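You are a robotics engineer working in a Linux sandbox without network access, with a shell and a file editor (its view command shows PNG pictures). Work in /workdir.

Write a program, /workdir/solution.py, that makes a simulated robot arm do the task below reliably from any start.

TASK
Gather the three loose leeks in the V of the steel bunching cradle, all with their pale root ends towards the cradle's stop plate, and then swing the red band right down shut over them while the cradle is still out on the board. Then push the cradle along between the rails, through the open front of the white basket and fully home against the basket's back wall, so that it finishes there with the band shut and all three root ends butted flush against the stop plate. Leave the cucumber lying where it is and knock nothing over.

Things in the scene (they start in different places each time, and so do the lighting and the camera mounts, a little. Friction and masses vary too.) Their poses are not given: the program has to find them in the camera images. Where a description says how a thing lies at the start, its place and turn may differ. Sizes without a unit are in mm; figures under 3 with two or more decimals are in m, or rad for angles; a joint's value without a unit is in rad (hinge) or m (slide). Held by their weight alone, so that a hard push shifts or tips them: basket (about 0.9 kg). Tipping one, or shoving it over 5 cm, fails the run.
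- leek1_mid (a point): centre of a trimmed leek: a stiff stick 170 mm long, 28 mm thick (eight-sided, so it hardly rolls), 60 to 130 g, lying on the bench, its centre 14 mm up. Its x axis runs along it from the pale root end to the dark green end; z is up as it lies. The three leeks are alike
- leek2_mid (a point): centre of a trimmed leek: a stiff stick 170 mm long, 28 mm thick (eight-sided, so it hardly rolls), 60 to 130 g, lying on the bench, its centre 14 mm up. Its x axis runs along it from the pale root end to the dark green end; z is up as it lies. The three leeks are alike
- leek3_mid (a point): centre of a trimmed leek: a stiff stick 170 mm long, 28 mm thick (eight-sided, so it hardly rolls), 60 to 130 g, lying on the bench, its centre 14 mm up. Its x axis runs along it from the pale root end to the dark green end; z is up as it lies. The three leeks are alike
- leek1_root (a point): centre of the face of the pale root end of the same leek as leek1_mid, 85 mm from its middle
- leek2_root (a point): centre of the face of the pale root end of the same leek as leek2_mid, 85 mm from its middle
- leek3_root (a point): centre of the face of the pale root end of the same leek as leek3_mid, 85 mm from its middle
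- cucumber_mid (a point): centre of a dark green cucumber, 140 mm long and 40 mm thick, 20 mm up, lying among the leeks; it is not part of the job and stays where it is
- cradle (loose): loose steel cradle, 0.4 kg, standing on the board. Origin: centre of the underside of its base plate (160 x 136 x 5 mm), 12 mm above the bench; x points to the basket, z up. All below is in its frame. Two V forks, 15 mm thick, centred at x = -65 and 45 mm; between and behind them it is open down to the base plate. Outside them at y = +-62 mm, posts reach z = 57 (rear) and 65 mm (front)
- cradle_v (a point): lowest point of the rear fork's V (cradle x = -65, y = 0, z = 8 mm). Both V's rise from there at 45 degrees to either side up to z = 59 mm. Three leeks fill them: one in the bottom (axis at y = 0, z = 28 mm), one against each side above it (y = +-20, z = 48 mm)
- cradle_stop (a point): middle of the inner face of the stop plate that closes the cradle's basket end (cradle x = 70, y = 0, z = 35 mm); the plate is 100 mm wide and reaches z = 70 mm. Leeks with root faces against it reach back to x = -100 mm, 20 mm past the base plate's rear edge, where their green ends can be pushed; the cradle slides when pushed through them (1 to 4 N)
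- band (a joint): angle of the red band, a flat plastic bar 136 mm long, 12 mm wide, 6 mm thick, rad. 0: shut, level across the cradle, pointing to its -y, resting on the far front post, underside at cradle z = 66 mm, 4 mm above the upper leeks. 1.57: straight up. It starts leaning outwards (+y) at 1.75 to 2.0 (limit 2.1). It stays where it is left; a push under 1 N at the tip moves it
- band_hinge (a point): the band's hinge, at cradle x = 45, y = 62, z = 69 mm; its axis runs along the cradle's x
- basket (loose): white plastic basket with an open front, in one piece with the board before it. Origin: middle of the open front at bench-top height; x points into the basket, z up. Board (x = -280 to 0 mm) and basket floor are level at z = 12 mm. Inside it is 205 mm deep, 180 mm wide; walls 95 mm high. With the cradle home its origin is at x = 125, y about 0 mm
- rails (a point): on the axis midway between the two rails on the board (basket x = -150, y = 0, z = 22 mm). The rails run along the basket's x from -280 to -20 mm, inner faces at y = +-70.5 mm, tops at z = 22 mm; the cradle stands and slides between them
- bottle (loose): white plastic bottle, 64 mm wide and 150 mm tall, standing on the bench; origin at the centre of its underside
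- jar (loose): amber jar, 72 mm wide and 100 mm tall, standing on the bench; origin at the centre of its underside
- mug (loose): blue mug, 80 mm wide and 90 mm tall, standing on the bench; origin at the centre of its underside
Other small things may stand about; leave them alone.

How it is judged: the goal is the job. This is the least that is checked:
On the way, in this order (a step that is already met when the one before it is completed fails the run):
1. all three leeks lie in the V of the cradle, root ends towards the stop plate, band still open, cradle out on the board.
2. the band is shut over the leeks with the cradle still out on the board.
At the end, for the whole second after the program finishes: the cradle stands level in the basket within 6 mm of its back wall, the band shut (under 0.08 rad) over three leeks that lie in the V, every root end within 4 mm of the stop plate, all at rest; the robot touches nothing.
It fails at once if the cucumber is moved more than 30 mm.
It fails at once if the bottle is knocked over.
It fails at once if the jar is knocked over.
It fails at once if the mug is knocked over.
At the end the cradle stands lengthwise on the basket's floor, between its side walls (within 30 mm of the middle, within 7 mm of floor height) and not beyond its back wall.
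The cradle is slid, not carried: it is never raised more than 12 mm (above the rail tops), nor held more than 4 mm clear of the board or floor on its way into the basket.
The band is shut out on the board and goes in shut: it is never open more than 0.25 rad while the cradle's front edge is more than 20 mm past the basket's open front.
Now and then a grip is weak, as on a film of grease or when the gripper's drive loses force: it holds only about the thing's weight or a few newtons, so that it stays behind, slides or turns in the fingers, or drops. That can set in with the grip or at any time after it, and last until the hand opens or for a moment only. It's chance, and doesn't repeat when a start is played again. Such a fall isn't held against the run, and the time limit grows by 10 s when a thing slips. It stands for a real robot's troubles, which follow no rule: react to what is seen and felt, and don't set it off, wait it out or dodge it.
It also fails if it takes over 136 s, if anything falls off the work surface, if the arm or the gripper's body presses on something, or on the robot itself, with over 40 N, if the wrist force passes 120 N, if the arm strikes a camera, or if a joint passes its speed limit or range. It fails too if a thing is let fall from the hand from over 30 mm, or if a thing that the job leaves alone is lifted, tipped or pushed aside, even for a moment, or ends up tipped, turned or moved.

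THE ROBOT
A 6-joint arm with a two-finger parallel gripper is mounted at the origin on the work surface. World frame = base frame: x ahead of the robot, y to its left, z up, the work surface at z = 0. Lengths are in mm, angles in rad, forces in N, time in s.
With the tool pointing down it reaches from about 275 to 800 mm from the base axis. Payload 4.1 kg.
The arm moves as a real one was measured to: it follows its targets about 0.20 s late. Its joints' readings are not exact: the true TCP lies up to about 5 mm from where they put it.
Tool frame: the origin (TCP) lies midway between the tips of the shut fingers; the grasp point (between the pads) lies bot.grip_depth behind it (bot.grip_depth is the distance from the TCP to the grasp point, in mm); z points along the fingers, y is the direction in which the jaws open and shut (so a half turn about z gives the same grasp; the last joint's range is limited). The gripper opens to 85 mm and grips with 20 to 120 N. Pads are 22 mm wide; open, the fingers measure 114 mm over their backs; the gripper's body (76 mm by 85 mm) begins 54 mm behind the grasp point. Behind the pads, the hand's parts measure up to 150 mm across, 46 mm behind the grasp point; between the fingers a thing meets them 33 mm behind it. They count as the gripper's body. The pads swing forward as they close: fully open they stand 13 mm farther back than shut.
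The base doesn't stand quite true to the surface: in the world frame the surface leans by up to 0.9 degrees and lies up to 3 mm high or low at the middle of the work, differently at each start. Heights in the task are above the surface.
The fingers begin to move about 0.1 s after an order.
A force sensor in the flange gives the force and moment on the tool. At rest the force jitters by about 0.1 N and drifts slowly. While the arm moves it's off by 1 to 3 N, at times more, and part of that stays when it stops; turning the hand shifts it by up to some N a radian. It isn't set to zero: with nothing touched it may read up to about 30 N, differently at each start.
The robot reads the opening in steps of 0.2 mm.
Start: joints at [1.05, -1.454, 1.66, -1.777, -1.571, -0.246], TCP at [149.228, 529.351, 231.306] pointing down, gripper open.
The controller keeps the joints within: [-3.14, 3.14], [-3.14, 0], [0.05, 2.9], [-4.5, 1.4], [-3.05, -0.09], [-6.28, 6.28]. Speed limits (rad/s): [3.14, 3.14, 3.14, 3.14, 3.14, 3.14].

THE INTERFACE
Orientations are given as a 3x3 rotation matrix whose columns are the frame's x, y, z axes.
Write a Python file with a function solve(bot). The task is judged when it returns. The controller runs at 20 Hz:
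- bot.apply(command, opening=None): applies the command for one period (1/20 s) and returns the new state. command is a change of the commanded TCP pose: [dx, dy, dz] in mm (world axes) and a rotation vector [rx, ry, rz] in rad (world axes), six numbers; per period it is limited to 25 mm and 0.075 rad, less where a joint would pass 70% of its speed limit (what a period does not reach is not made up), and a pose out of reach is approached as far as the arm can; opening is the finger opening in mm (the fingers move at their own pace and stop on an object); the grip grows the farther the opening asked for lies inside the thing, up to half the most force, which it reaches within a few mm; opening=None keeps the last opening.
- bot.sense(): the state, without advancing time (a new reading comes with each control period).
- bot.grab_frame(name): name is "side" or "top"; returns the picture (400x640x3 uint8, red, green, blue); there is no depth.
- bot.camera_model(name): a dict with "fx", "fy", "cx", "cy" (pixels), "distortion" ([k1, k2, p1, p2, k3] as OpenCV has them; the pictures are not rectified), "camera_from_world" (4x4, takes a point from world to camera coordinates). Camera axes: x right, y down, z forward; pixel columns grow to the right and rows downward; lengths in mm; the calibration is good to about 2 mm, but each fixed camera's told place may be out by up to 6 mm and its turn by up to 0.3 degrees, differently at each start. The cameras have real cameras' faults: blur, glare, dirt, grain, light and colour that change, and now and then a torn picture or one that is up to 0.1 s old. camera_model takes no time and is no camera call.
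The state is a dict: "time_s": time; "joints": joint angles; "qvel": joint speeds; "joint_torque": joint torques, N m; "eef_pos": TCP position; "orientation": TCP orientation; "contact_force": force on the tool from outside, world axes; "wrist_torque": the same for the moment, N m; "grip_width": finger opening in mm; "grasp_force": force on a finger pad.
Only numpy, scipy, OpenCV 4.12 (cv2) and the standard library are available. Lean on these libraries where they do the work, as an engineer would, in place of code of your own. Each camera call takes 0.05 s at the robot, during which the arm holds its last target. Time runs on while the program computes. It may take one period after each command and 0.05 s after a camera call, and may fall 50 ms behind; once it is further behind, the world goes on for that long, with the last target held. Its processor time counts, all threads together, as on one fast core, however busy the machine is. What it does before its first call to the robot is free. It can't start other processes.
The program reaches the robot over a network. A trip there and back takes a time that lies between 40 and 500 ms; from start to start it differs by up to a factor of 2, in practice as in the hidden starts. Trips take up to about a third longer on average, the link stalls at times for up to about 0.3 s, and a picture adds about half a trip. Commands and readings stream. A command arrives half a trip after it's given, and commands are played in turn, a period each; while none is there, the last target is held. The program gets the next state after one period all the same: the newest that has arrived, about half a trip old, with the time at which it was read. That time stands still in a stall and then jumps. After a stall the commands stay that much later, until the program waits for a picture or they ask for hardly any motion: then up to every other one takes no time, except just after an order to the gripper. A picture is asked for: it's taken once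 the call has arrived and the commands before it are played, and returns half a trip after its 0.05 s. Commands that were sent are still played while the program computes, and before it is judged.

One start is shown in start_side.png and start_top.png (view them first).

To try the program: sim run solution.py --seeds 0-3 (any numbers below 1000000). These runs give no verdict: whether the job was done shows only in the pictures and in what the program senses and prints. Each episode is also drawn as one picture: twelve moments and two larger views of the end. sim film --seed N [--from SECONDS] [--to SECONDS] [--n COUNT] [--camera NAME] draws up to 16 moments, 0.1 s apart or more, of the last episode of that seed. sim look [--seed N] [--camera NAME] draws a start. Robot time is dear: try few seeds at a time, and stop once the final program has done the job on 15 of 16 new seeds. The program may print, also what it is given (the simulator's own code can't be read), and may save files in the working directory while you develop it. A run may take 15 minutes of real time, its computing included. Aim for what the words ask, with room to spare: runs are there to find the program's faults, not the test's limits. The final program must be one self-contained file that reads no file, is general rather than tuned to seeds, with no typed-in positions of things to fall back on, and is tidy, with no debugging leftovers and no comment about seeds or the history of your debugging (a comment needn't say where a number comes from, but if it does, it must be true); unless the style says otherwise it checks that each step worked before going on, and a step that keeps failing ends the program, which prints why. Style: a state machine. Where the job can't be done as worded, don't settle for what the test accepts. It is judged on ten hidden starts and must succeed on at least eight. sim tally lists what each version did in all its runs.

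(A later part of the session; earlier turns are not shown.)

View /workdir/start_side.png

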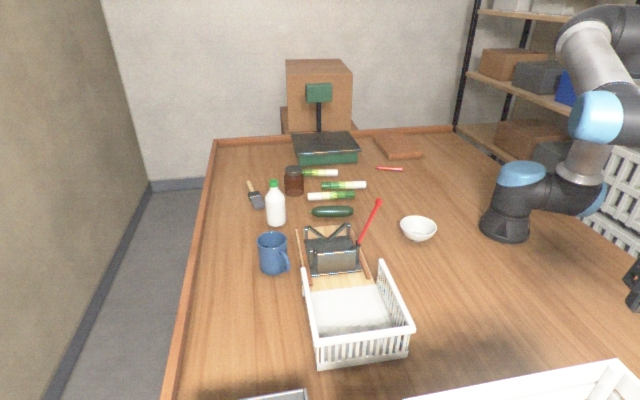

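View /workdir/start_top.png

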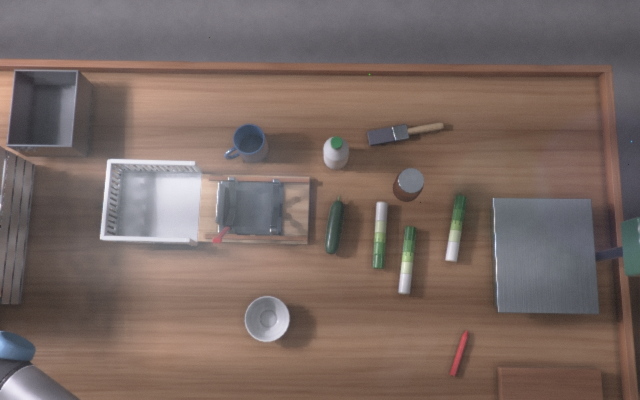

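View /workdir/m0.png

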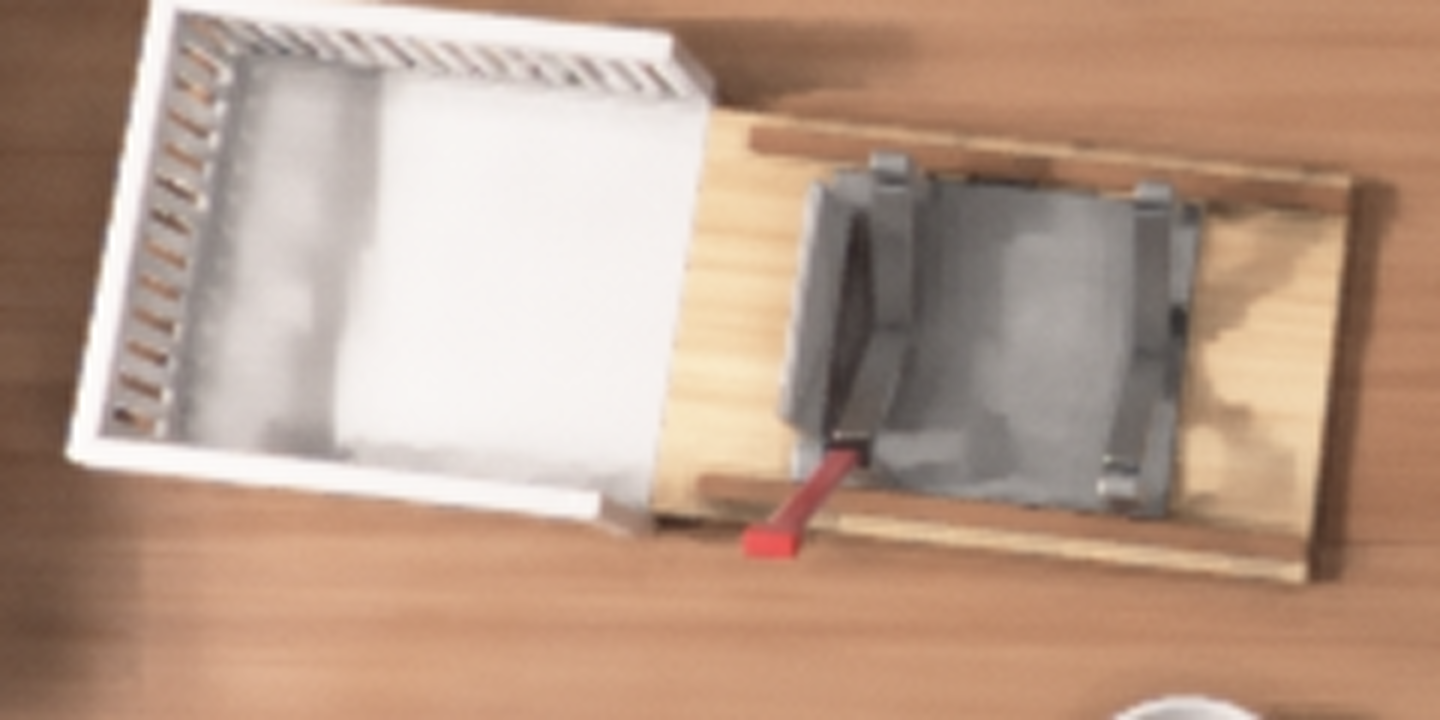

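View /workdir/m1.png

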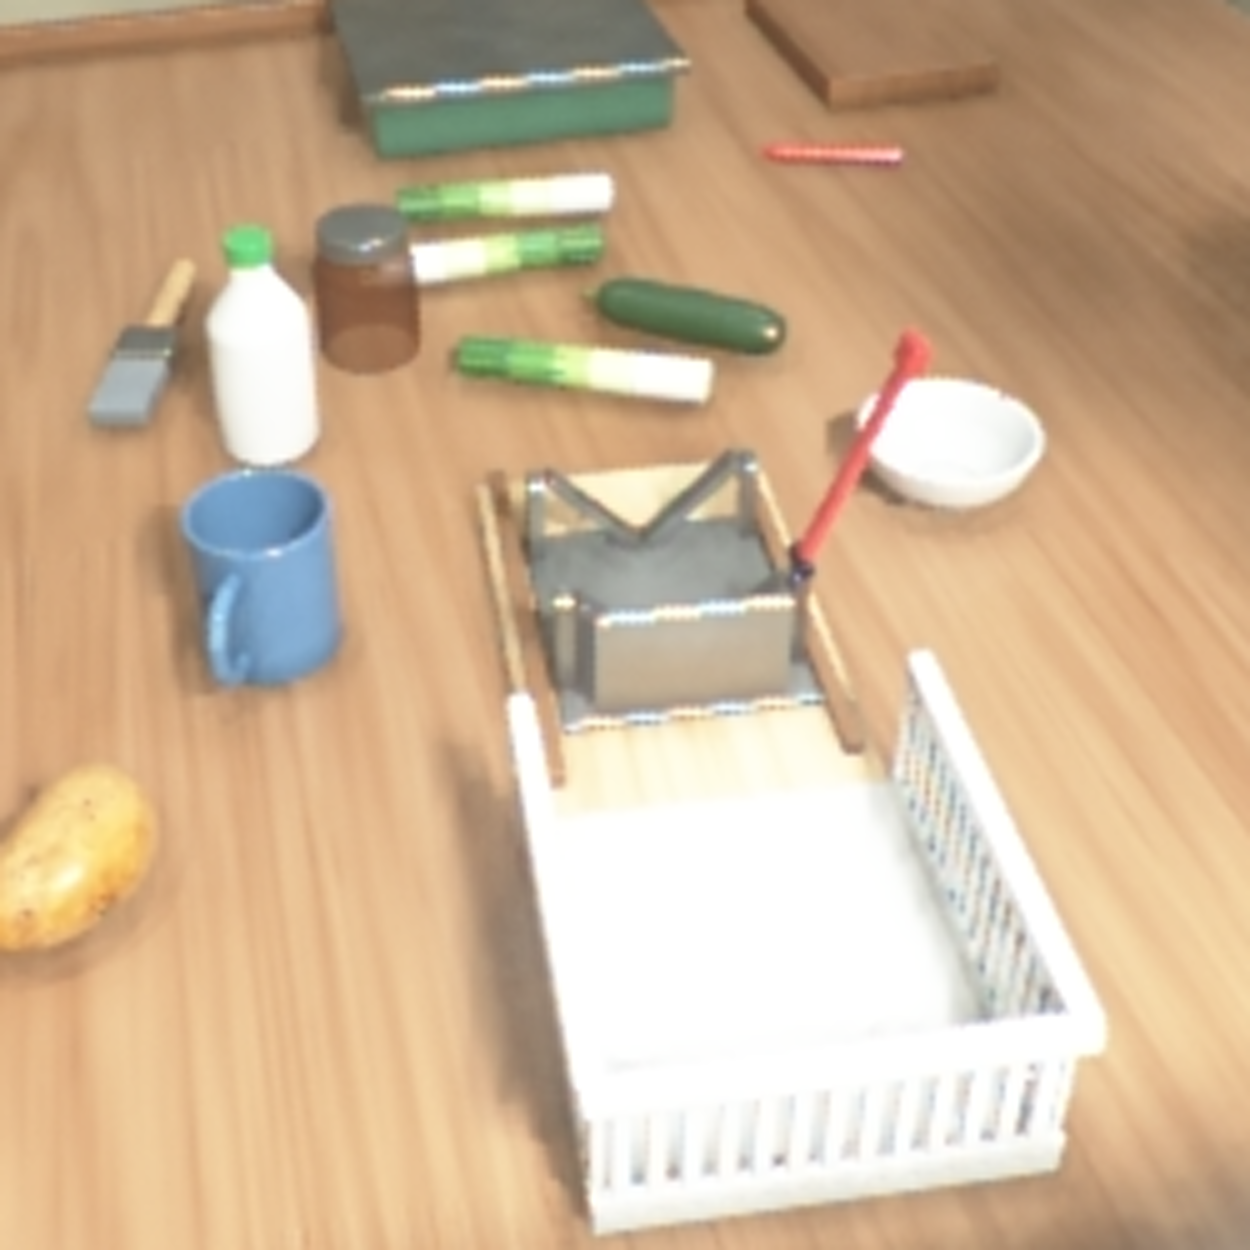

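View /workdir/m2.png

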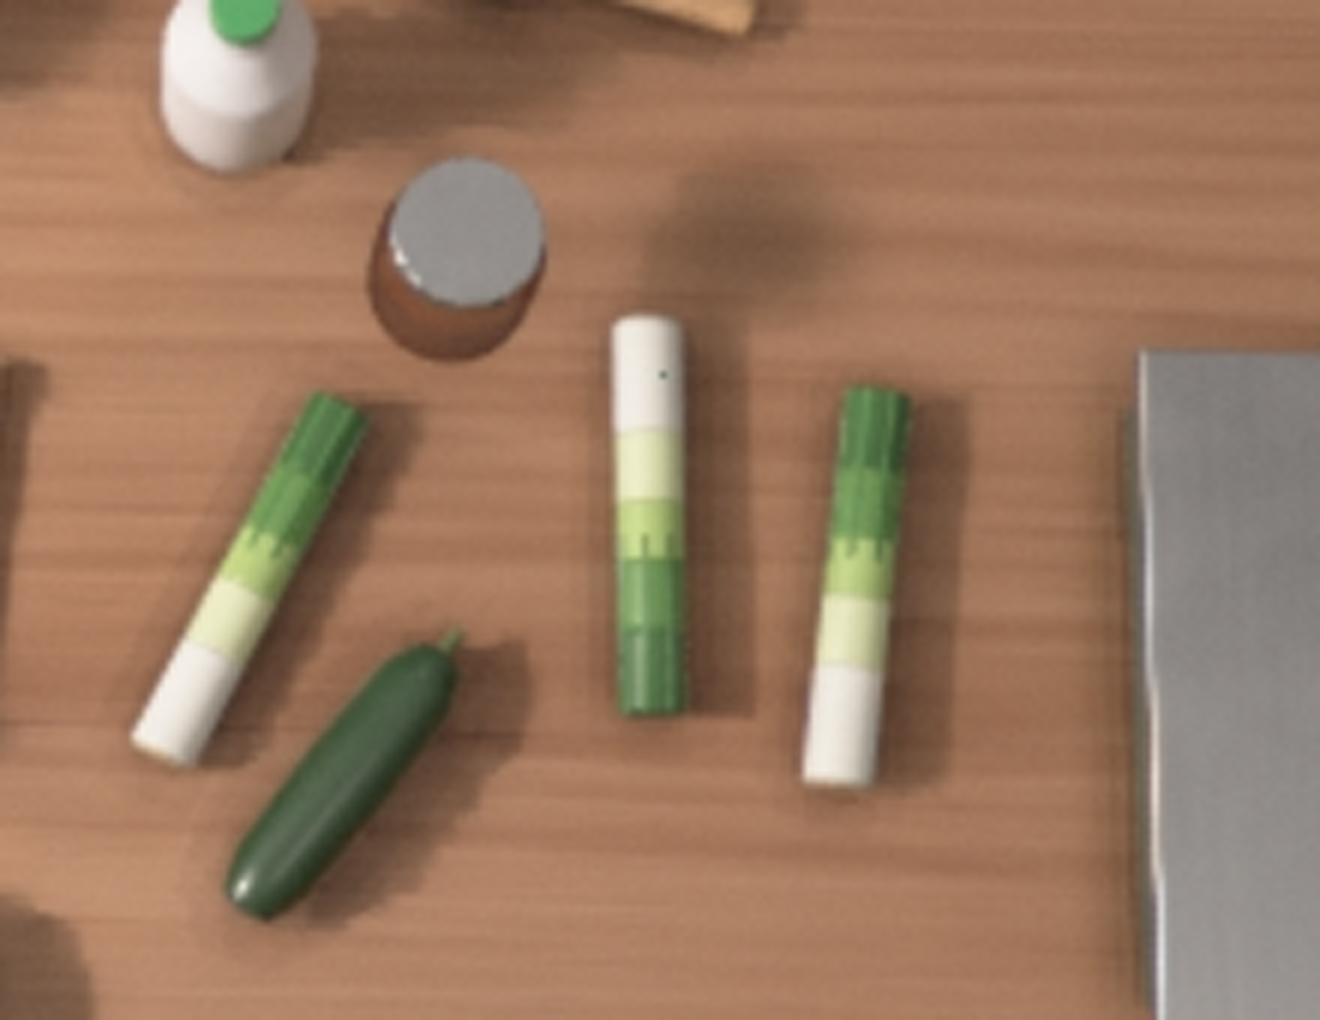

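```bash
cd /workdir; cat > explore.py <<'E'
import numpy as np, pickle
from scipy.spatial.transform import Rotation as Rot
def down(yaw,tilt=0,tdir=0):
    c,s=np.cos(yaw),np.sin(yaw)
    R=np.array([[c,s,0],[s,-c,0],[0,0,-1.]])
    return Rot.from_rotvec(tilt*np.array([np.sin(tdir),-np.cos(tdir),0])).as_matrix()@R
def solve(bot):
    s=bot.sense(); P=s['eef_pos'].copy(); R=s['orientation'].copy(); log=[]; pics=[]
    def ap(d,o=None):
        s=bot.apply(d,o); log.append((P.copy(),s,o)); return s
    def move(p,r,o=None,v=350):
        nonlocal P,R
        p=np.array(p,float); d=p-P; w=Rot.from_matrix(r@R.T).as_rotvec()
        n=int(max(np.linalg.norm(d)/v*20*1.5,np.linalg.norm(w)/0.065*1.5,8))
        u=np.linspace(0,1,n+1); u=3*u**2-2*u**3
        for k in np.diff(u):
            P=P+d*k; ap(np.r_[d*k,w*k],o)
        R=r
    def wait(n,o=None):
        for _ in range(n): ap(np.zeros(6),o)
    def pic(tag,cams=('top','side')):
        im={c:bot.grab_frame(c) for c in cams}; s=ap(np.zeros(6)); pics.append((tag,im,s)); print(tag,s['time_s'],s['eef_pos']-P,s['grip_width'],s['joints'].round(2))
    pic('start')
    move([600,450,380],down(np.pi/2)); wait(8); pic('open',['side'])
    wait(14,44); pic('44',['side']); wait(12,28); pic('28',['side']); wait(12,0); pic('0',['side'])
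    move([600,450,380],down(0)); wait(8); pic('0b',['side'])
    move([560,100,240],down(0)); wait(8); pic('cr')
    move([560,-350,80],down(0)); wait(8); pic('lk')
    move([560,-350,80],down(np.pi/2,0.5,0)); wait(8); pic('lkt');wait(14,50); pic('lkt50')
    move([420,-350,60],down(0),0); move([420,-350,15],down(0),0); wait(12)
    f0=log[-1][1]['contact_force']
    for i in range(80):
        P=P+[0,0,-.4]; s=ap([0,0,-.4,0,0,0])
        if s['contact_force'][2]-f0[2]>4: break
    wait(10); move(P+[0,0,20],R); wait(10)
    pickle.dump((log,pics,{n:bot.camera_model(n) for n in('top','side')}),open('/workdir/data/ex.pkl','wb'))
E
sim run explore.py --seeds 0
python3 -c "
import pickle,numpy as np,cv2
log,pics,cam=pickle.load(open('data/ex.pkl','rb'))
im=[p[1][c][...,::-1] for p in pics[1:] for c in p[1]]
im.append(im[0]*0)
cv2.imwrite('m0.png',np.vstack([np.hstack(im[i:i+2]) for i in range(0,6,2)]))
cv2.imwrite('m1.png',np.vstack([np.hstack(im[i:i+2]) for i in range(5,13,2)]))
np.set_printoptions(precision=2,suppress=True,linewidth=150)
for P,s,o in log[-110:]: print(round(s['time_s'],2),P[2].round(2),s['eef_pos'],s['contact_force'])
"
```

View /workdir/m0.png

View /workdir/m1.png

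```text
seed 0: ran (28.75 s)
  peaks (forces smoothed over 0.04 s; joint_speed as a share of its limit): {'wrist_N': 37.17, 'joint_speed': 0.42}
  printed:
    start 1.05 [-0.00423947  0.005473    0.00580405] 85.47 [ 1.05 -1.45  1.66 -1.78 -1.57 -0.25]
    open 4.0917 [-0.03503833  0.01640125 -0.01486487] 85.47 [ 0.46 -0.82  0.35 -1.1  -1.57 -1.11]
    44 5.4333 [-0.00083288  0.0038099  -0.00065265] 44.03 [ 0.46 -0.82  0.35 -1.1  -1.57 -1.11]
    28 6.6583 [-0.00376699  0.00234202 -0.00185265] 27.935 [ 0.46 -0.82  0.35 -1.1  -1.57 -1.11]
    0 7.9167 [-0.00815313  0.01004921  0.00353277] 0.0 [ 0.46 -0.82  0.35 -1.1  -1.57 -1.11]
    0b 10.725 [-0.00375114  0.00858302  0.00473279] 0.0 [ 0.46 -0.82  0.35 -1.1  -1.57  0.46]
    cr 13.8917 [-0.00416559  0.00219884  0.00165431] 0.0 [-0.06 -1.41  1.59 -1.75 -1.57 -0.06]
    lk 17.4417 [-0.00030017  0.01069177 -0.00057521] 0.0 [-0.76 -1.08  1.57 -2.06 -1.57 -0.76]
    lkt 20.8667 [-0.00109116  0.00613254  0.00320803] 0.0 [-0.93 -1.19  1.95 -2.64 -1.18 -2.44]
    lkt50 22.775 [-0.00109116  0.00613254  0.00320803] 49.95 [-0.93 -1.19  1.95 -2.64 -1.18 -2.44]
seed 0 drawn, picture: /workdir/pics/film_25_0.png
1 run
19.36 80.0 [ 560.02 -350.     79.65] [  4.45   8.3  -16.54]
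19.39 80.0 [ 560.01 -350.     79.67] [  4.85   9.25 -15.22]
19.44 80.0 [ 559.99 -350.     79.69] [  4.4    9.65 -15.23]
19.49 80.0 [ 559.98 -350.     79.72] [  4.88   8.8  -14.96]
19.56 80.0 [ 559.96 -350.01   79.76] [  4.66   8.88 -14.96]
19.61 80.0 [ 559.98 -350.07   79.85] [  4.34   9.89 -15.71]
19.67 80.0 [ 559.94 -350.04   79.84] [  3.38   9.75 -15.61]
19.7 80.0 [ 559.94 -350.04   79.86] [  3.82   8.89 -15.67]
20.87 80.0 [ 560.   -349.99   80.  ] [  3.41   9.6  -15.23]
20.92 80.0 [ 560.   -349.99   80.  ] [  3.21   9.71 -14.95]
20.93 80.0 [ 560.   -349.99   80.  ] [  3.73   9.32 -15.31]
20.98 80.0 [ 560.   -349.99   80.  ] [  3.5    9.19 -14.73]
21.07 80.0 [ 560.   -349.99   80.  ] [  3.76   9.49 -15.31]
21.12 80.0 [ 560.   -349.99   80.  ] [  3.38   9.27 -15.09]
21.18 80.0 [ 560.   -349.99   80.  ] [  3.29   9.37 -14.89]
21.22 80.0 [ 560.   -349.99   80.  ] [  3.92   9.24 -14.92]
21.26 80.0 [ 560.   -349.99   80.  ] [  3.61   9.26 -15.11]
21.3 80.0 [ 560.   -349.99   80.  ] [  3.67   9.68 -15.11]
21.36 80.0 [ 560.   -349.99   80.  ] [  3.68   9.42 -15.04]
21.42 80.0 [ 560.   -349.99   80.  ] [  3.35   9.52 -15.09]
21.48 80.0 [ 560.   -349.99   80.  ] [  3.6    9.42 -14.9 ]
21.53 80.0 [ 559.99 -350.     80.  ] [  3.51   9.69 -14.8 ]
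21.58 80.0 [ 560.   -349.99   80.  ] [  3.42   9.43 -15.18]
22.77 80.0 [ 560.   -349.99   80.  ] [  3.63   9.3  -15.31]
22.82 79.96 [ 559.99 -350.     80.  ] [  3.6   10.02 -15.37]
22.84 79.83 [ 560.   -349.99   80.  ] [  3.71   9.36 -15.02]
22.89 79.63 [ 560.   -349.99   80.  ] [  3.78   9.55 -14.77]
22.97 79.35 [ 560.   -349.99   80.  ] [  3.42   9.1  -15.14]
23.02 79.0 [ 560.   -349.99   80.  ] [  3.61   9.46 -14.71]
23.05 78.59 [ 559.99 -350.     80.  ] [  3.43   9.52 -14.79]
23.1 78.12 [ 560.   -349.99   80.  ] [  3.55   9.72 -15.1 ]
23.16 77.6 [ 559.99 -350.     80.  ] [  3.31   9.52 -14.78]
23.21 77.03 [ 559.99 -349.99   80.  ] [  3.64   9.54 -15.11]
23.27 76.41 [ 559.86 -349.99   79.98] [  3.72   9.35 -15.29]
23.32 75.75 [ 559.52 -349.97   79.92] [  3.87   9.48 -15.15]
23.37 75.05 [ 558.81 -350.     79.81] [  4.14   9.64 -14.6 ]
23.42 74.33 [ 557.72 -350.03   79.64] [  3.79   9.54 -14.98]
23.48 73.58 [ 555.97 -350.     79.34] [  4.01   8.54 -15.31]
23.51 72.8 [ 554.75 -349.99   79.16] [  3.91  10.17 -15.27]
23.56 72.01 [ 552.58 -350.02   78.87] [  5.27   9.26 -15.09]
23.61 71.21 [ 549.95 -350.02   78.47] [  4.74   9.15 -15.56]
23.67 70.41 [ 546.36 -350.     77.93] [  2.45   9.53 -15.47]
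23.73 69.59 [ 542.25 -350.     77.32] [  4.5    9.11 -14.2 ]
23.77 68.79 [ 538.36 -350.     76.75] [  5.24  10.13 -13.57]
23.81 67.99 [ 535.57 -349.99   76.33] [  6.53   9.47 -15.04]
23.88 67.2 [ 529.63 -349.99   75.46] [  5.81   8.92 -13.85]
23.91 66.42 [ 526.5  -349.99   75.  ] [  6.57   8.13 -14.66]
23.95 65.67 [ 522.43 -349.99   74.4 ] [  7.85   8.1  -15.02]
24.0 64.95 [ 517.41 -350.04   73.72] [  5.68   8.2  -14.28]
24.06 64.25 [ 511.26 -350.01   72.77] [  5.97   9.13 -15.78]
24.06 63.59 [ 511.26 -350.01   72.77] [  5.97   9.13 -15.78]
24.06 62.97 [ 511.26 -350.01   72.77] [  5.97   9.13 -15.78]
24.06 62.4 [ 511.26 -350.01   72.77] [  5.97   9.13 -15.78]
24.06 61.88 [ 511.26 -350.01   72.77] [  5.97   9.13 -15.78]
24.3 61.41 [ 484.62 -350.06   68.9 ] [  8.88   7.55 -14.79]
24.35 61.0 [ 479.11 -350.13   68.13] [  7.99   7.05 -13.15]
24.4 60.65 [ 474.53 -350.13   67.54] [  8.08   6.98 -14.75]
24.48 60.37 [ 469.98 -350.12   67.02] [  7.9    6.37 -14.3 ]
24.52 60.17 [ 468.39 -350.1    66.85] [  8.38   5.77 -13.87]
24.56 60.04 [ 466.92 -350.05   66.64] [  9.08   6.79 -13.54]
24.61 60.0 [ 464.54 -350.     66.26] [ 10.23   6.49 -13.67]
24.68 58.07 [ 460.23 -350.     65.61] [  8.98   6.6  -13.96]
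24.73 52.97 [ 456.41 -350.02   65.04] [  7.38   6.26 -14.36]
24.74 45.76 [ 455.06 -350.03   64.84] [  8.14   4.71 -14.53]
24.78 37.5 [ 451.62 -350.06   64.33] [  8.2    5.56 -14.11]
24.83 29.24 [ 447.45 -350.08   63.73] [  9.75   5.98 -15.38]
24.88 22.03 [ 444.04 -350.09   63.24] [  9.26   5.85 -14.33]
24.93 16.93 [ 440.09 -350.11   62.69] [  9.5    5.24 -15.17]
25.01 15.0 [ 434.09 -350.12   61.86] [  8.94   3.28 -14.81]
25.06 15.0 [ 430.92 -350.11   61.43] [ 10.39   4.25 -15.03]
25.12 15.0 [ 427.33 -350.11   60.95] [  9.4    3.48 -15.15]
25.17 15.0 [ 425.47 -350.1    60.7 ] [  9.84   3.45 -14.97]
25.21 15.0 [ 423.96 -350.1    60.51] [ 10.24   3.27 -14.16]
25.26 15.0 [ 422.6  -350.11   60.23] [ 10.09   2.83 -14.63]
25.32 15.0 [ 421.52 -350.2    58.95] [  9.33   3.73 -13.82]
25.37 15.0 [ 421.09 -350.23   56.98] [  9.54   3.36 -13.36]
25.41 15.0 [ 420.78 -350.2    53.8 ] [  9.5    4.62 -14.07]
25.46 15.0 [ 420.6  -350.28   48.81] [  8.94   3.96 -14.46]
25.5 15.0 [ 420.47 -350.28   43.73] [ 10.23   3.57 -14.64]
25.57 15.0 [ 420.3  -350.23   34.99] [ 10.44   2.86 -15.92]
25.59 15.0 [ 420.23 -350.18   31.83] [ 10.59   2.94 -15.36]
25.64 14.6 [ 420.59 -351.95   28.14] [-1.66 -3.78 35.95]
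25.73 14.6 [ 420.14 -350.37   20.98] [  8.41   3.83 -15.35]
25.77 14.6 [ 420.   -350.08   18.84] [  9.79   3.77 -14.45]
25.82 14.6 [ 419.96 -349.98   17.09] [  9.05   3.08 -13.73]
25.86 14.6 [ 419.99 -350.05   16.55] [  9.36   3.47 -13.52]
25.88 14.6 [ 419.99 -350.06   16.33] [  9.34   3.57 -13.88]
25.97 14.6 [ 419.99 -350.03   15.55] [  9.28   3.24 -13.72]
25.99 14.6 [ 420.   -350.03   15.44] [  9.37   3.13 -14.1 ]
26.04 14.6 [ 420.   -350.04   15.28] [  9.47   3.05 -13.67]
26.12 14.6 [ 420.   -350.03   15.03] [  9.53   3.16 -13.92]
26.17 14.6 [ 420.   -350.03   14.89] [  9.42   3.32 -13.98]
26.2 15.46 [ 420.   -350.03   14.82] [  9.2    3.03 -14.29]
26.25 17.72 [ 419.99 -350.03   14.75] [  9.78   3.34 -14.06]
26.29 20.93 [ 419.99 -350.03   14.71] [  9.64   3.33 -14.61]
26.36 24.6 [ 420.   -350.03   14.68] [  9.55   3.11 -14.13]
26.39 28.27 [ 420.   -350.03   14.66] [  9.6    3.46 -13.93]
26.44 31.47 [ 420.   -350.03   14.65] [  9.64   3.29 -14.16]
26.52 33.74 [ 420.   -350.04   14.65] [  9.27   3.39 -14.24]
26.57 34.6 [ 420.   -350.03   14.64] [  9.37   3.11 -14.1 ]
26.61 34.6 [ 419.99 -350.02   14.67] [  9.73   2.98 -14.14]
26.66 34.6 [ 419.96 -349.98   14.88] [  9.59   3.91 -14.38]
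26.71 34.6 [ 419.95 -349.94   15.62] [  9.58   3.4  -15.56]
26.77 34.6 [ 419.93 -349.92   17.35] [  9.74   2.89 -15.78]
26.82 34.6 [ 419.94 -349.94   19.58] [  8.96   3.17 -15.41]
26.86 34.6 [ 419.96 -349.96   21.81] [  8.54   3.57 -15.45]
26.92 34.6 [ 420.   -350.01   25.21] [  9.64   3.96 -15.67]
26.92 34.6 [ 420.   -350.01   25.21] [  9.64   3.96 -15.67]
26.92 34.6 [ 420.   -350.01   25.21] [  9.64   3.96 -15.67]
26.92 34.6 [ 420.   -350.01   25.21] [  9.64   3.96 -15.67]
```

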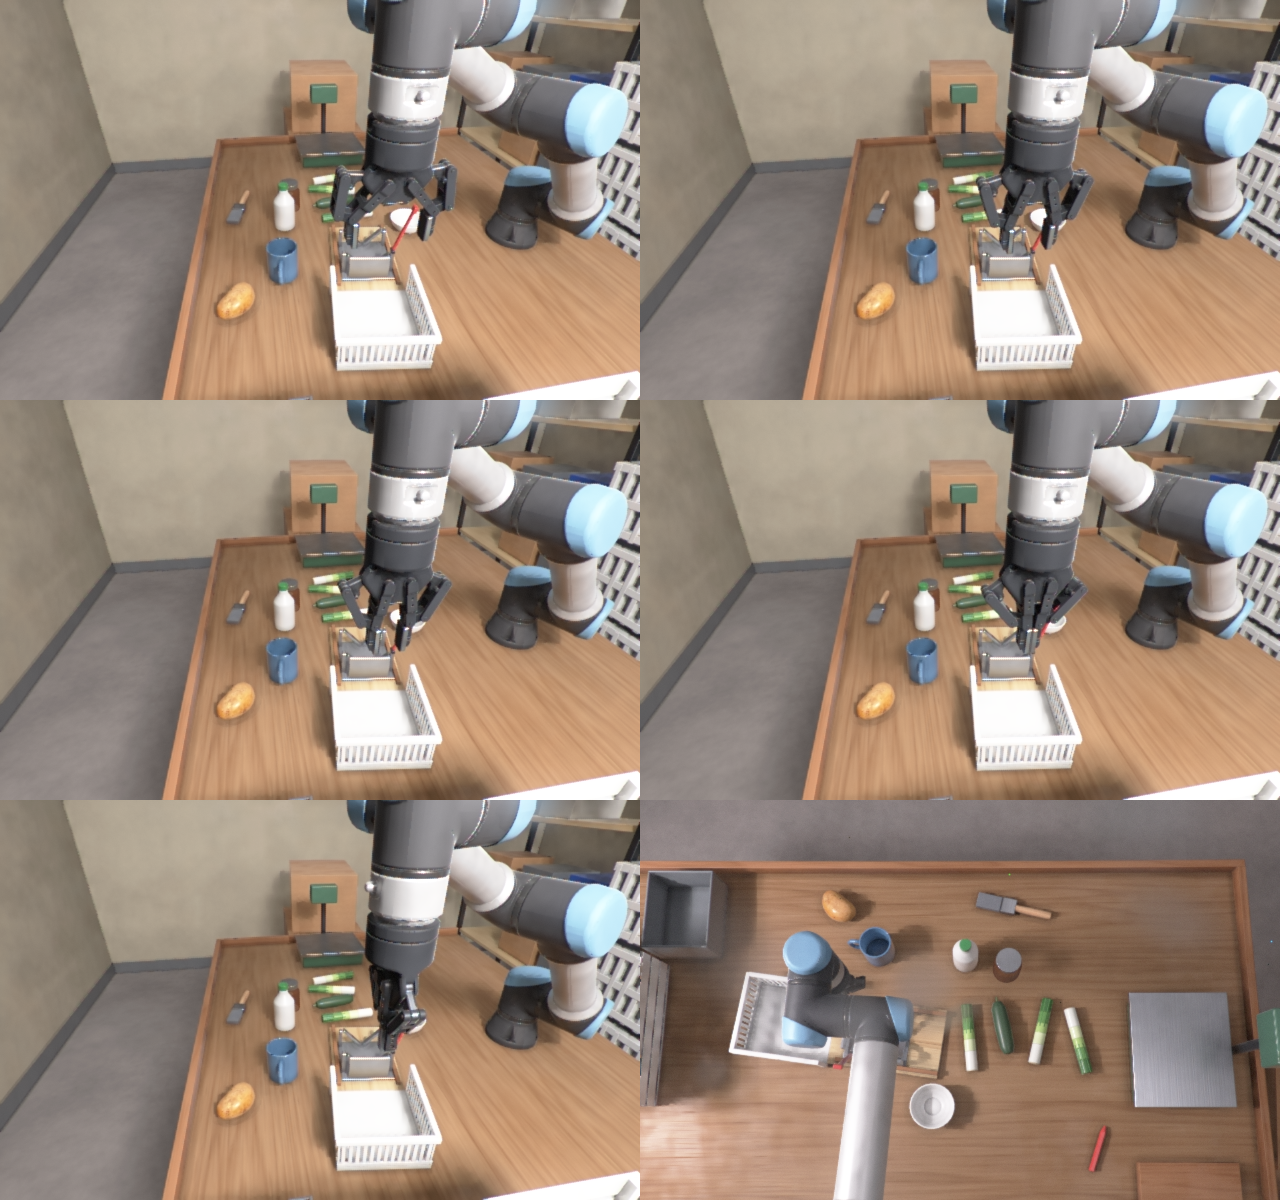

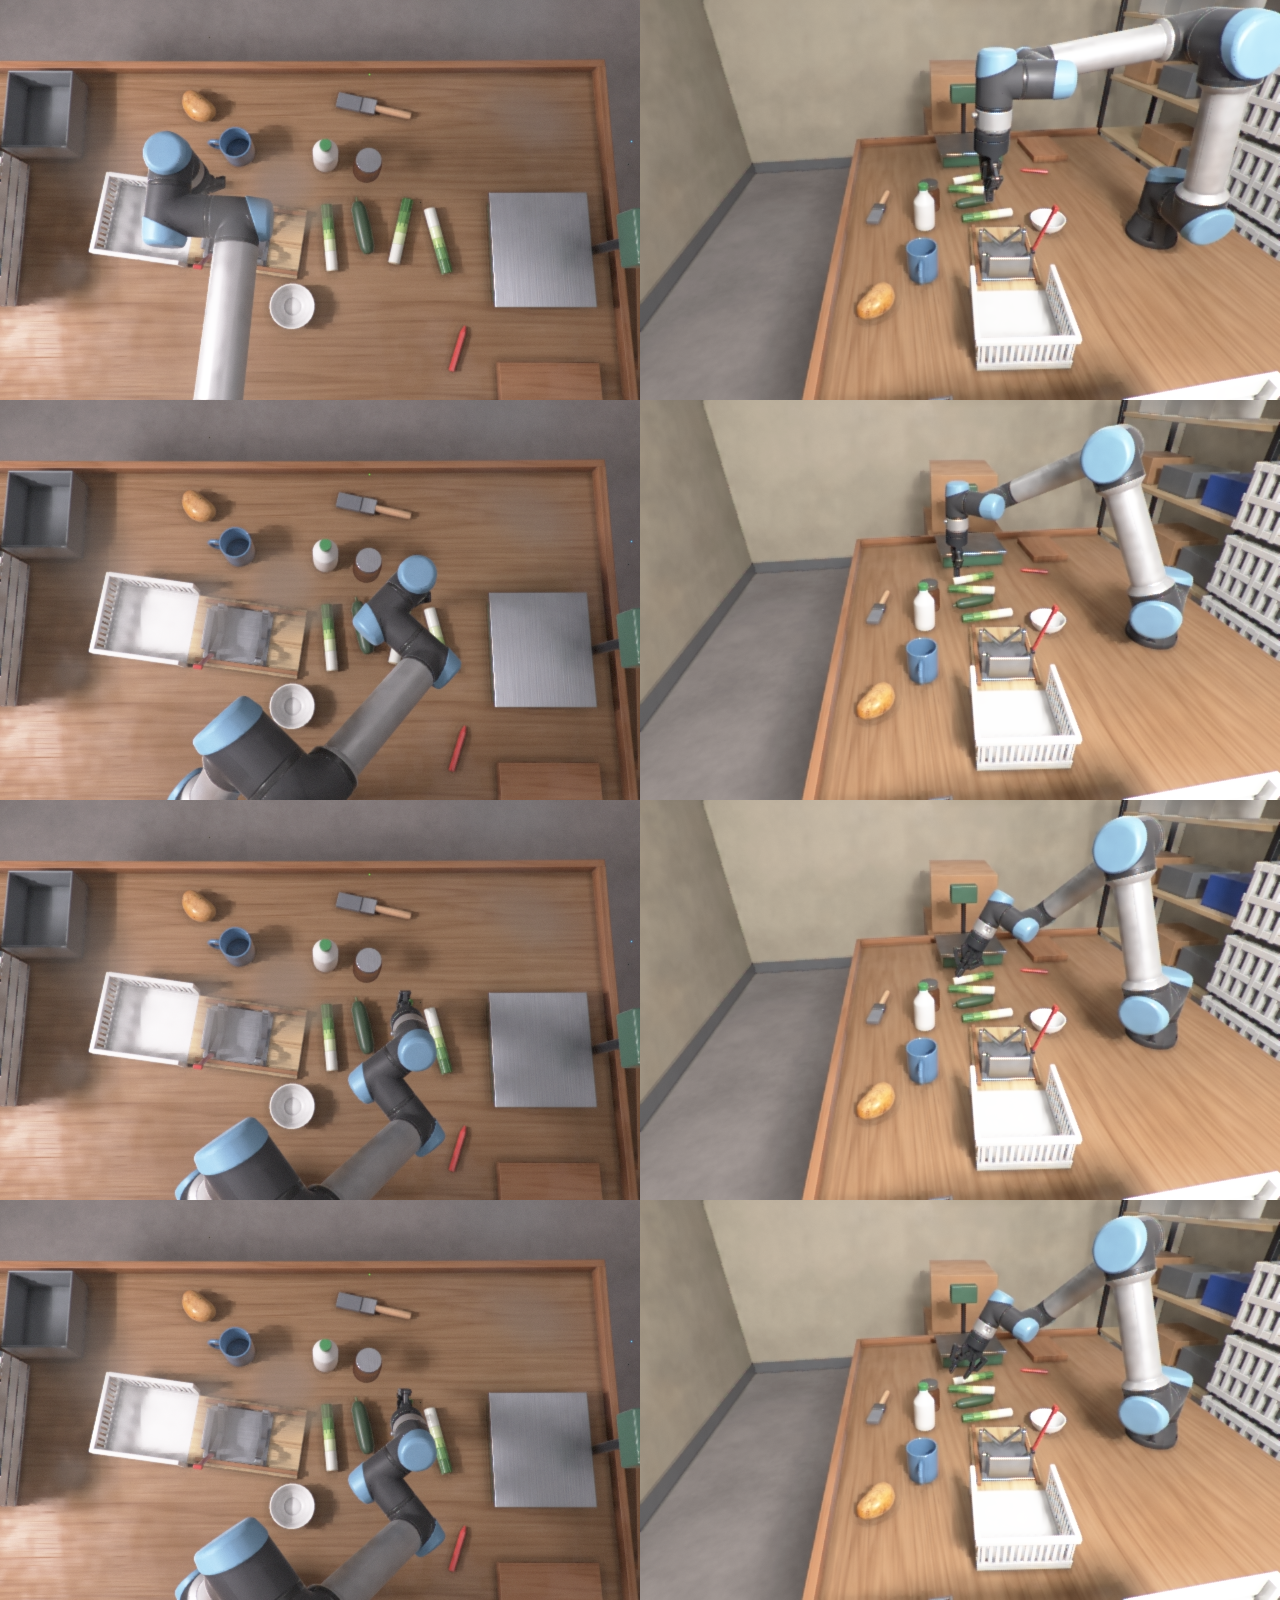

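```bash
cd /workdir; python3 -c "
import pickle,numpy as np,cv2
log,pics,cam=pickle.load(open('data/ex.pkl','rb'))
def pr(c,P):
    c=cam[c];T=c['camera_from_world'];K=np.array([[c['fx'],0,c['cx']],[0,c['fy'],c['cy']],[0,0,1]])
    return cv2.projectPoints(np.array(P,float).reshape(-1,3),cv2.Rodrigues(T[:3,:3])[0],T[:3,3],K,c['distortion'])[0][:,0]
out=[]
for tag,im,s in pics[1:]:
  for c in im:
    u=pr(c,s['eef_pos'])[0]; h=60 if tag in('open','44','28','0','0b') else 30
    x0,y0=int(u[0]-h),int(u[1]-h*1.5 if c=='side' else u[1]-h); k=400/(2*h)
    t=cv2.resize(im[c][y0:y0+2*h,x0:x0+2*h,::-1],(400,400),interpolation=cv2.INTER_CUBIC)
    t=(255*(t/255)**.7).astype(np.uint8)
    w=s['grip_width']/2
    for sg in(1,-1):
      q=pr(c,s['eef_pos']+np.array([[11,sg*w,0],[-11,sg*w,0],[-11,sg*(w+8),0],[11,sg*(w+8),0]])@s['orientation'].T)
      cv2.polylines(t,[np.round((q-[x0,y0]+.5)*k).astype(np.int32)],True,(0,0,255))
    out.append(t)
out=out[:12]
cv2.imwrite('m0.png',np.vstack([np.hstack(out[i:i+4]) for i in range(0,12,4)]))
"
```

View /workdir/m0.png

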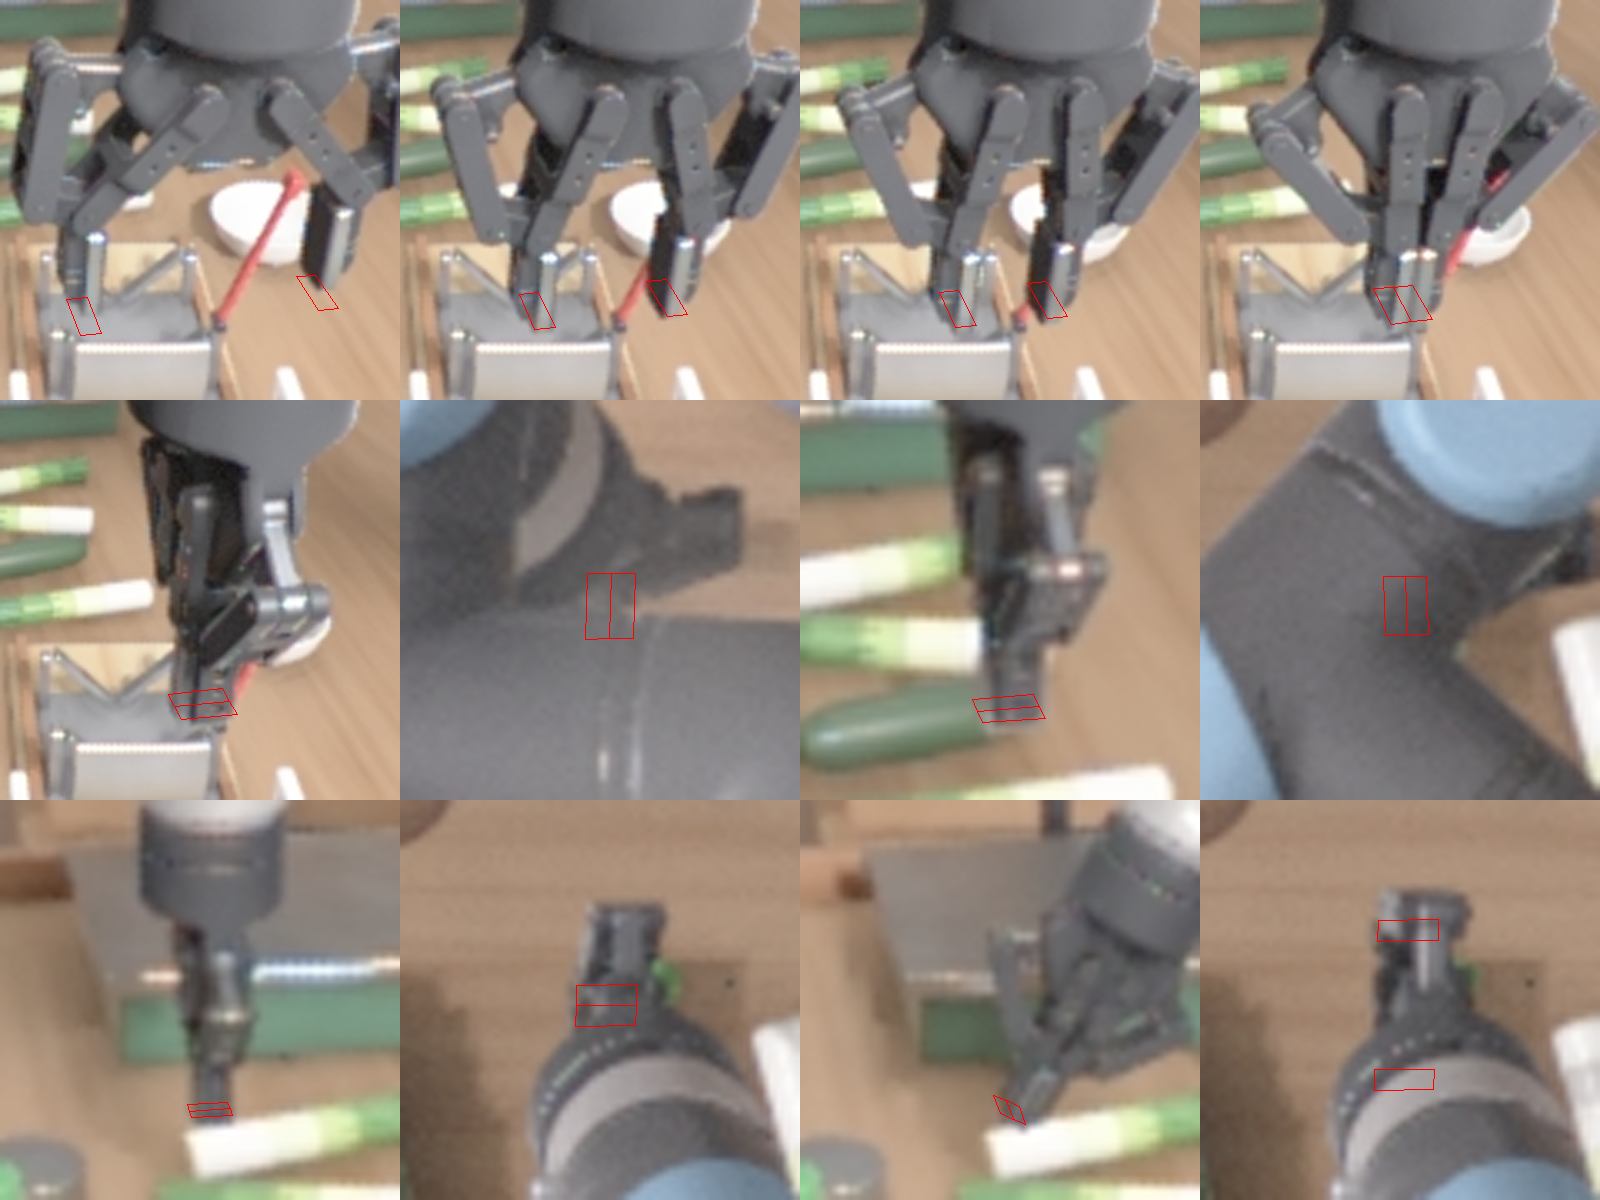

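```bash
cd /workdir; cat > meas.py <<'E'
import pickle,numpy as np,cv2
from scipy.optimize import least_squares
d=pickle.load(open('data/s8.pkl','rb'))
def pr(c,P):
    c=d['cam'][c];T=c['camera_from_world'];K=np.array([[c['fx'],0,c['cx']],[0,c['fy'],c['cy']],[0,0,1]])
    return cv2.projectPoints(np.array(P,float).reshape(-1,3),cv2.Rodrigues(T[:3,:3])[0],T[:3,3],K,c['distortion'])[0][:,0]
def bp(c,u,z): return np.r_[least_squares(lambda p:pr(c,[*p,z])[0]-u,[500,0]).x,z]
T=lambda x,y:np.array([85+(x+.5)/6-.5,170+(y+.5)/6-.5])
a=bp('top',T(709,108),12);b=bp('top',T(651,513),12);c=bp('top',T(1352,177),12);e=bp('top',T(1306,580),12)
o=(a+b)/2;x=(o-(c+e)/2);print(o,np.linalg.norm(x),np.linalg.norm(a-b));x/=np.linalg.norm(x);y=np.cross([0,0,1],x);o[2]=0
out=[]
def rect(cam,o,x,y,z,X,Y):
    XX,YY=np.meshgrid(X,Y);P=o+XX[...,None]*x+YY[...,None]*y+[0,0,z]
    u=pr(cam,P).reshape(*XX.shape,2).astype(np.float32)
    return cv2.remap(np.mean(d[cam],0).astype(np.uint8)[...,::-1].copy(),u,None,cv2.INTER_CUBIC)
for cam,z in(('top',12),('top',95),('side',95)):
    im=rect(cam,o,x,y,z,np.arange(-300,240,1/3),np.arange(120,-120,-1/3)); out.append(im)
    for X in range(-300,240,20): cv2.line(im,((X+300)*3,350),((X+300)*3,370),(255,0,0));cv2.putText(im,str(X),((X+300)*3-10,385),0,.4,(255,0,0))
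    for Y in range(-110,120,10):
      for k in(300,1200): cv2.line(im,(k,(120-Y)*3),(k+20,(120-Y)*3),(255,0,0));cv2.putText(im,str(Y),(k+22,(120-Y)*3+4),0,.4,(255,0,0))
cv2.imwrite('m0.png',np.vstack(out[:2]))
T=lambda x,y:np.array([310+(x+.5)/6-.5,140+(y+.5)/6-.5])
r=bp('top',T(646,318),14);g=bp('top',T(652,712),14);print(np.linalg.norm(r-g));x=(g-r)/np.linalg.norm(g-r);m=(r+g)/2;m[2]=0
im=rect('top',m,x,np.cross([0,0,1],x),14,np.arange(-100,101,2.5),np.arange(-8,9,2.))
for X,v in zip(np.arange(-100,101,2.5),im.mean(0)[:,::-1]):print(X,v.round(),end='; ')
# scale corner
S=lambda x,y:np.array([220+(x+.5)/5-.5,130+(y+.5)/5-.5])
print(least_squares(lambda p:np.r_[pr('top',p)[0]-T(1140,352),pr('side',p)[0]-S(365,98)],[500,-500,50]).x)
T=lambda x,y:np.array([85+(x+.5)/6-.5,170+(y+.5)/6-.5])
print(least_squares(lambda p:np.r_[pr('top',p)[0]-T(771,543),pr('side',p)[0]-S(915,345)],[500,0,50]).x)
E
python3 meas.py
```

View /workdir/m0.png

```text
[521.68781328 189.91912183  12.        ] 281.2853382345384 177.84152850686357
170.50522756808658
-100.0 [143. 106.  81.]; -97.5 [139. 101.  77.]; -95.0 [136.  97.  73.]; -92.5 [136.  99.  75.]; -90.0 [131.  96.  73.]; -87.5 [143. 115.  95.]; -85.0 [188. 171. 155.]; -82.5 [218. 209. 196.]; -80.0 [224. 217. 206.]; -77.5 [223. 217. 206.]; -75.0 [223. 216. 206.]; -72.5 [224. 217. 207.]; -70.0 [224. 218. 208.]; -67.5 [224. 218. 207.]; -65.0 [225. 219. 209.]; -62.5 [220. 215. 205.]; -60.0 [213. 209. 199.]; -57.5 [223. 218. 208.]; -55.0 [225. 218. 209.]; -52.5 [224. 218. 208.]; -50.0 [225. 219. 209.]; -47.5 [225. 219. 209.]; -45.0 [225. 219. 209.]; -42.5 [225. 219. 209.]; -40.0 [226. 219. 208.]; -37.5 [218. 212. 194.]; -35.0 [215. 212. 183.]; -32.5 [218. 217. 179.]; -30.0 [219. 219. 180.]; -27.5 [219. 219. 180.]; -25.0 [219. 219. 179.]; -22.5 [219. 219. 179.]; -20.0 [219. 219. 179.]; -17.5 [219. 219. 179.]; -15.0 [218. 218. 179.]; -12.5 [218. 218. 178.]; -10.0 [217. 217. 176.]; -7.5 [209. 211. 163.]; -5.0 [184. 193. 133.]; -2.5 [183. 198.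 129.]; 0.0 [182. 199. 127.]; 2.5 [182. 199. 127.]; 5.0 [183. 200. 127.]; 7.5 [181. 199. 127.]; 10.0 [171. 190. 119.]; 12.5 [168. 187. 118.]; 15.0 [167. 186. 118.]; 17.5 [161. 181. 115.]; 20.0 [129. 155.  94.]; 22.5 [118. 148.  91.]; 25.0 [118. 151.  95.]; 27.5 [120. 153.  97.]; 30.0 [119. 153.  97.]; 32.5 [119. 153.  97.]; 35.0 [120. 153.  98.]; 37.5 [120. 153.  98.]; 40.0 [120. 153.  98.]; 42.5 [122. 155.  99.]; 45.0 [122. 155. 100.]; 47.5 [113. 147.  94.]; 50.0 [101. 133.  85.]; 52.5 [101. 129.  87.]; 55.0 [106. 135.  94.]; 57.5 [106. 135.  94.]; 60.0 [105. 133.  92.]; 62.5 [103. 131.  90.]; 65.0 [102. 131.  90.]; 67.5 [103. 131.  90.]; 70.0 [101. 130.  89.]; 72.5 [101. 129.  89.]; 75.0 [ 98. 127.  86.]; 77.5 [ 99. 127.  87.]; 80.0 [ 98. 127.  86.]; 82.5 [ 95. 119.  81.]; 85.0 [86. 92. 61.]; 87.5 [105.  84.  60.]; 90.0 [132.  96.  72.]; 92.5 [138.  98.  73.]; 95.0 [144. 102.  77.]; 97.5 [145. 102.  76.]; 100.0 [148. 105.  78.]; [ 589.9007558  -572.74120436   61.07141331]
[400.18538304 101.64987835 208.34328642]
```

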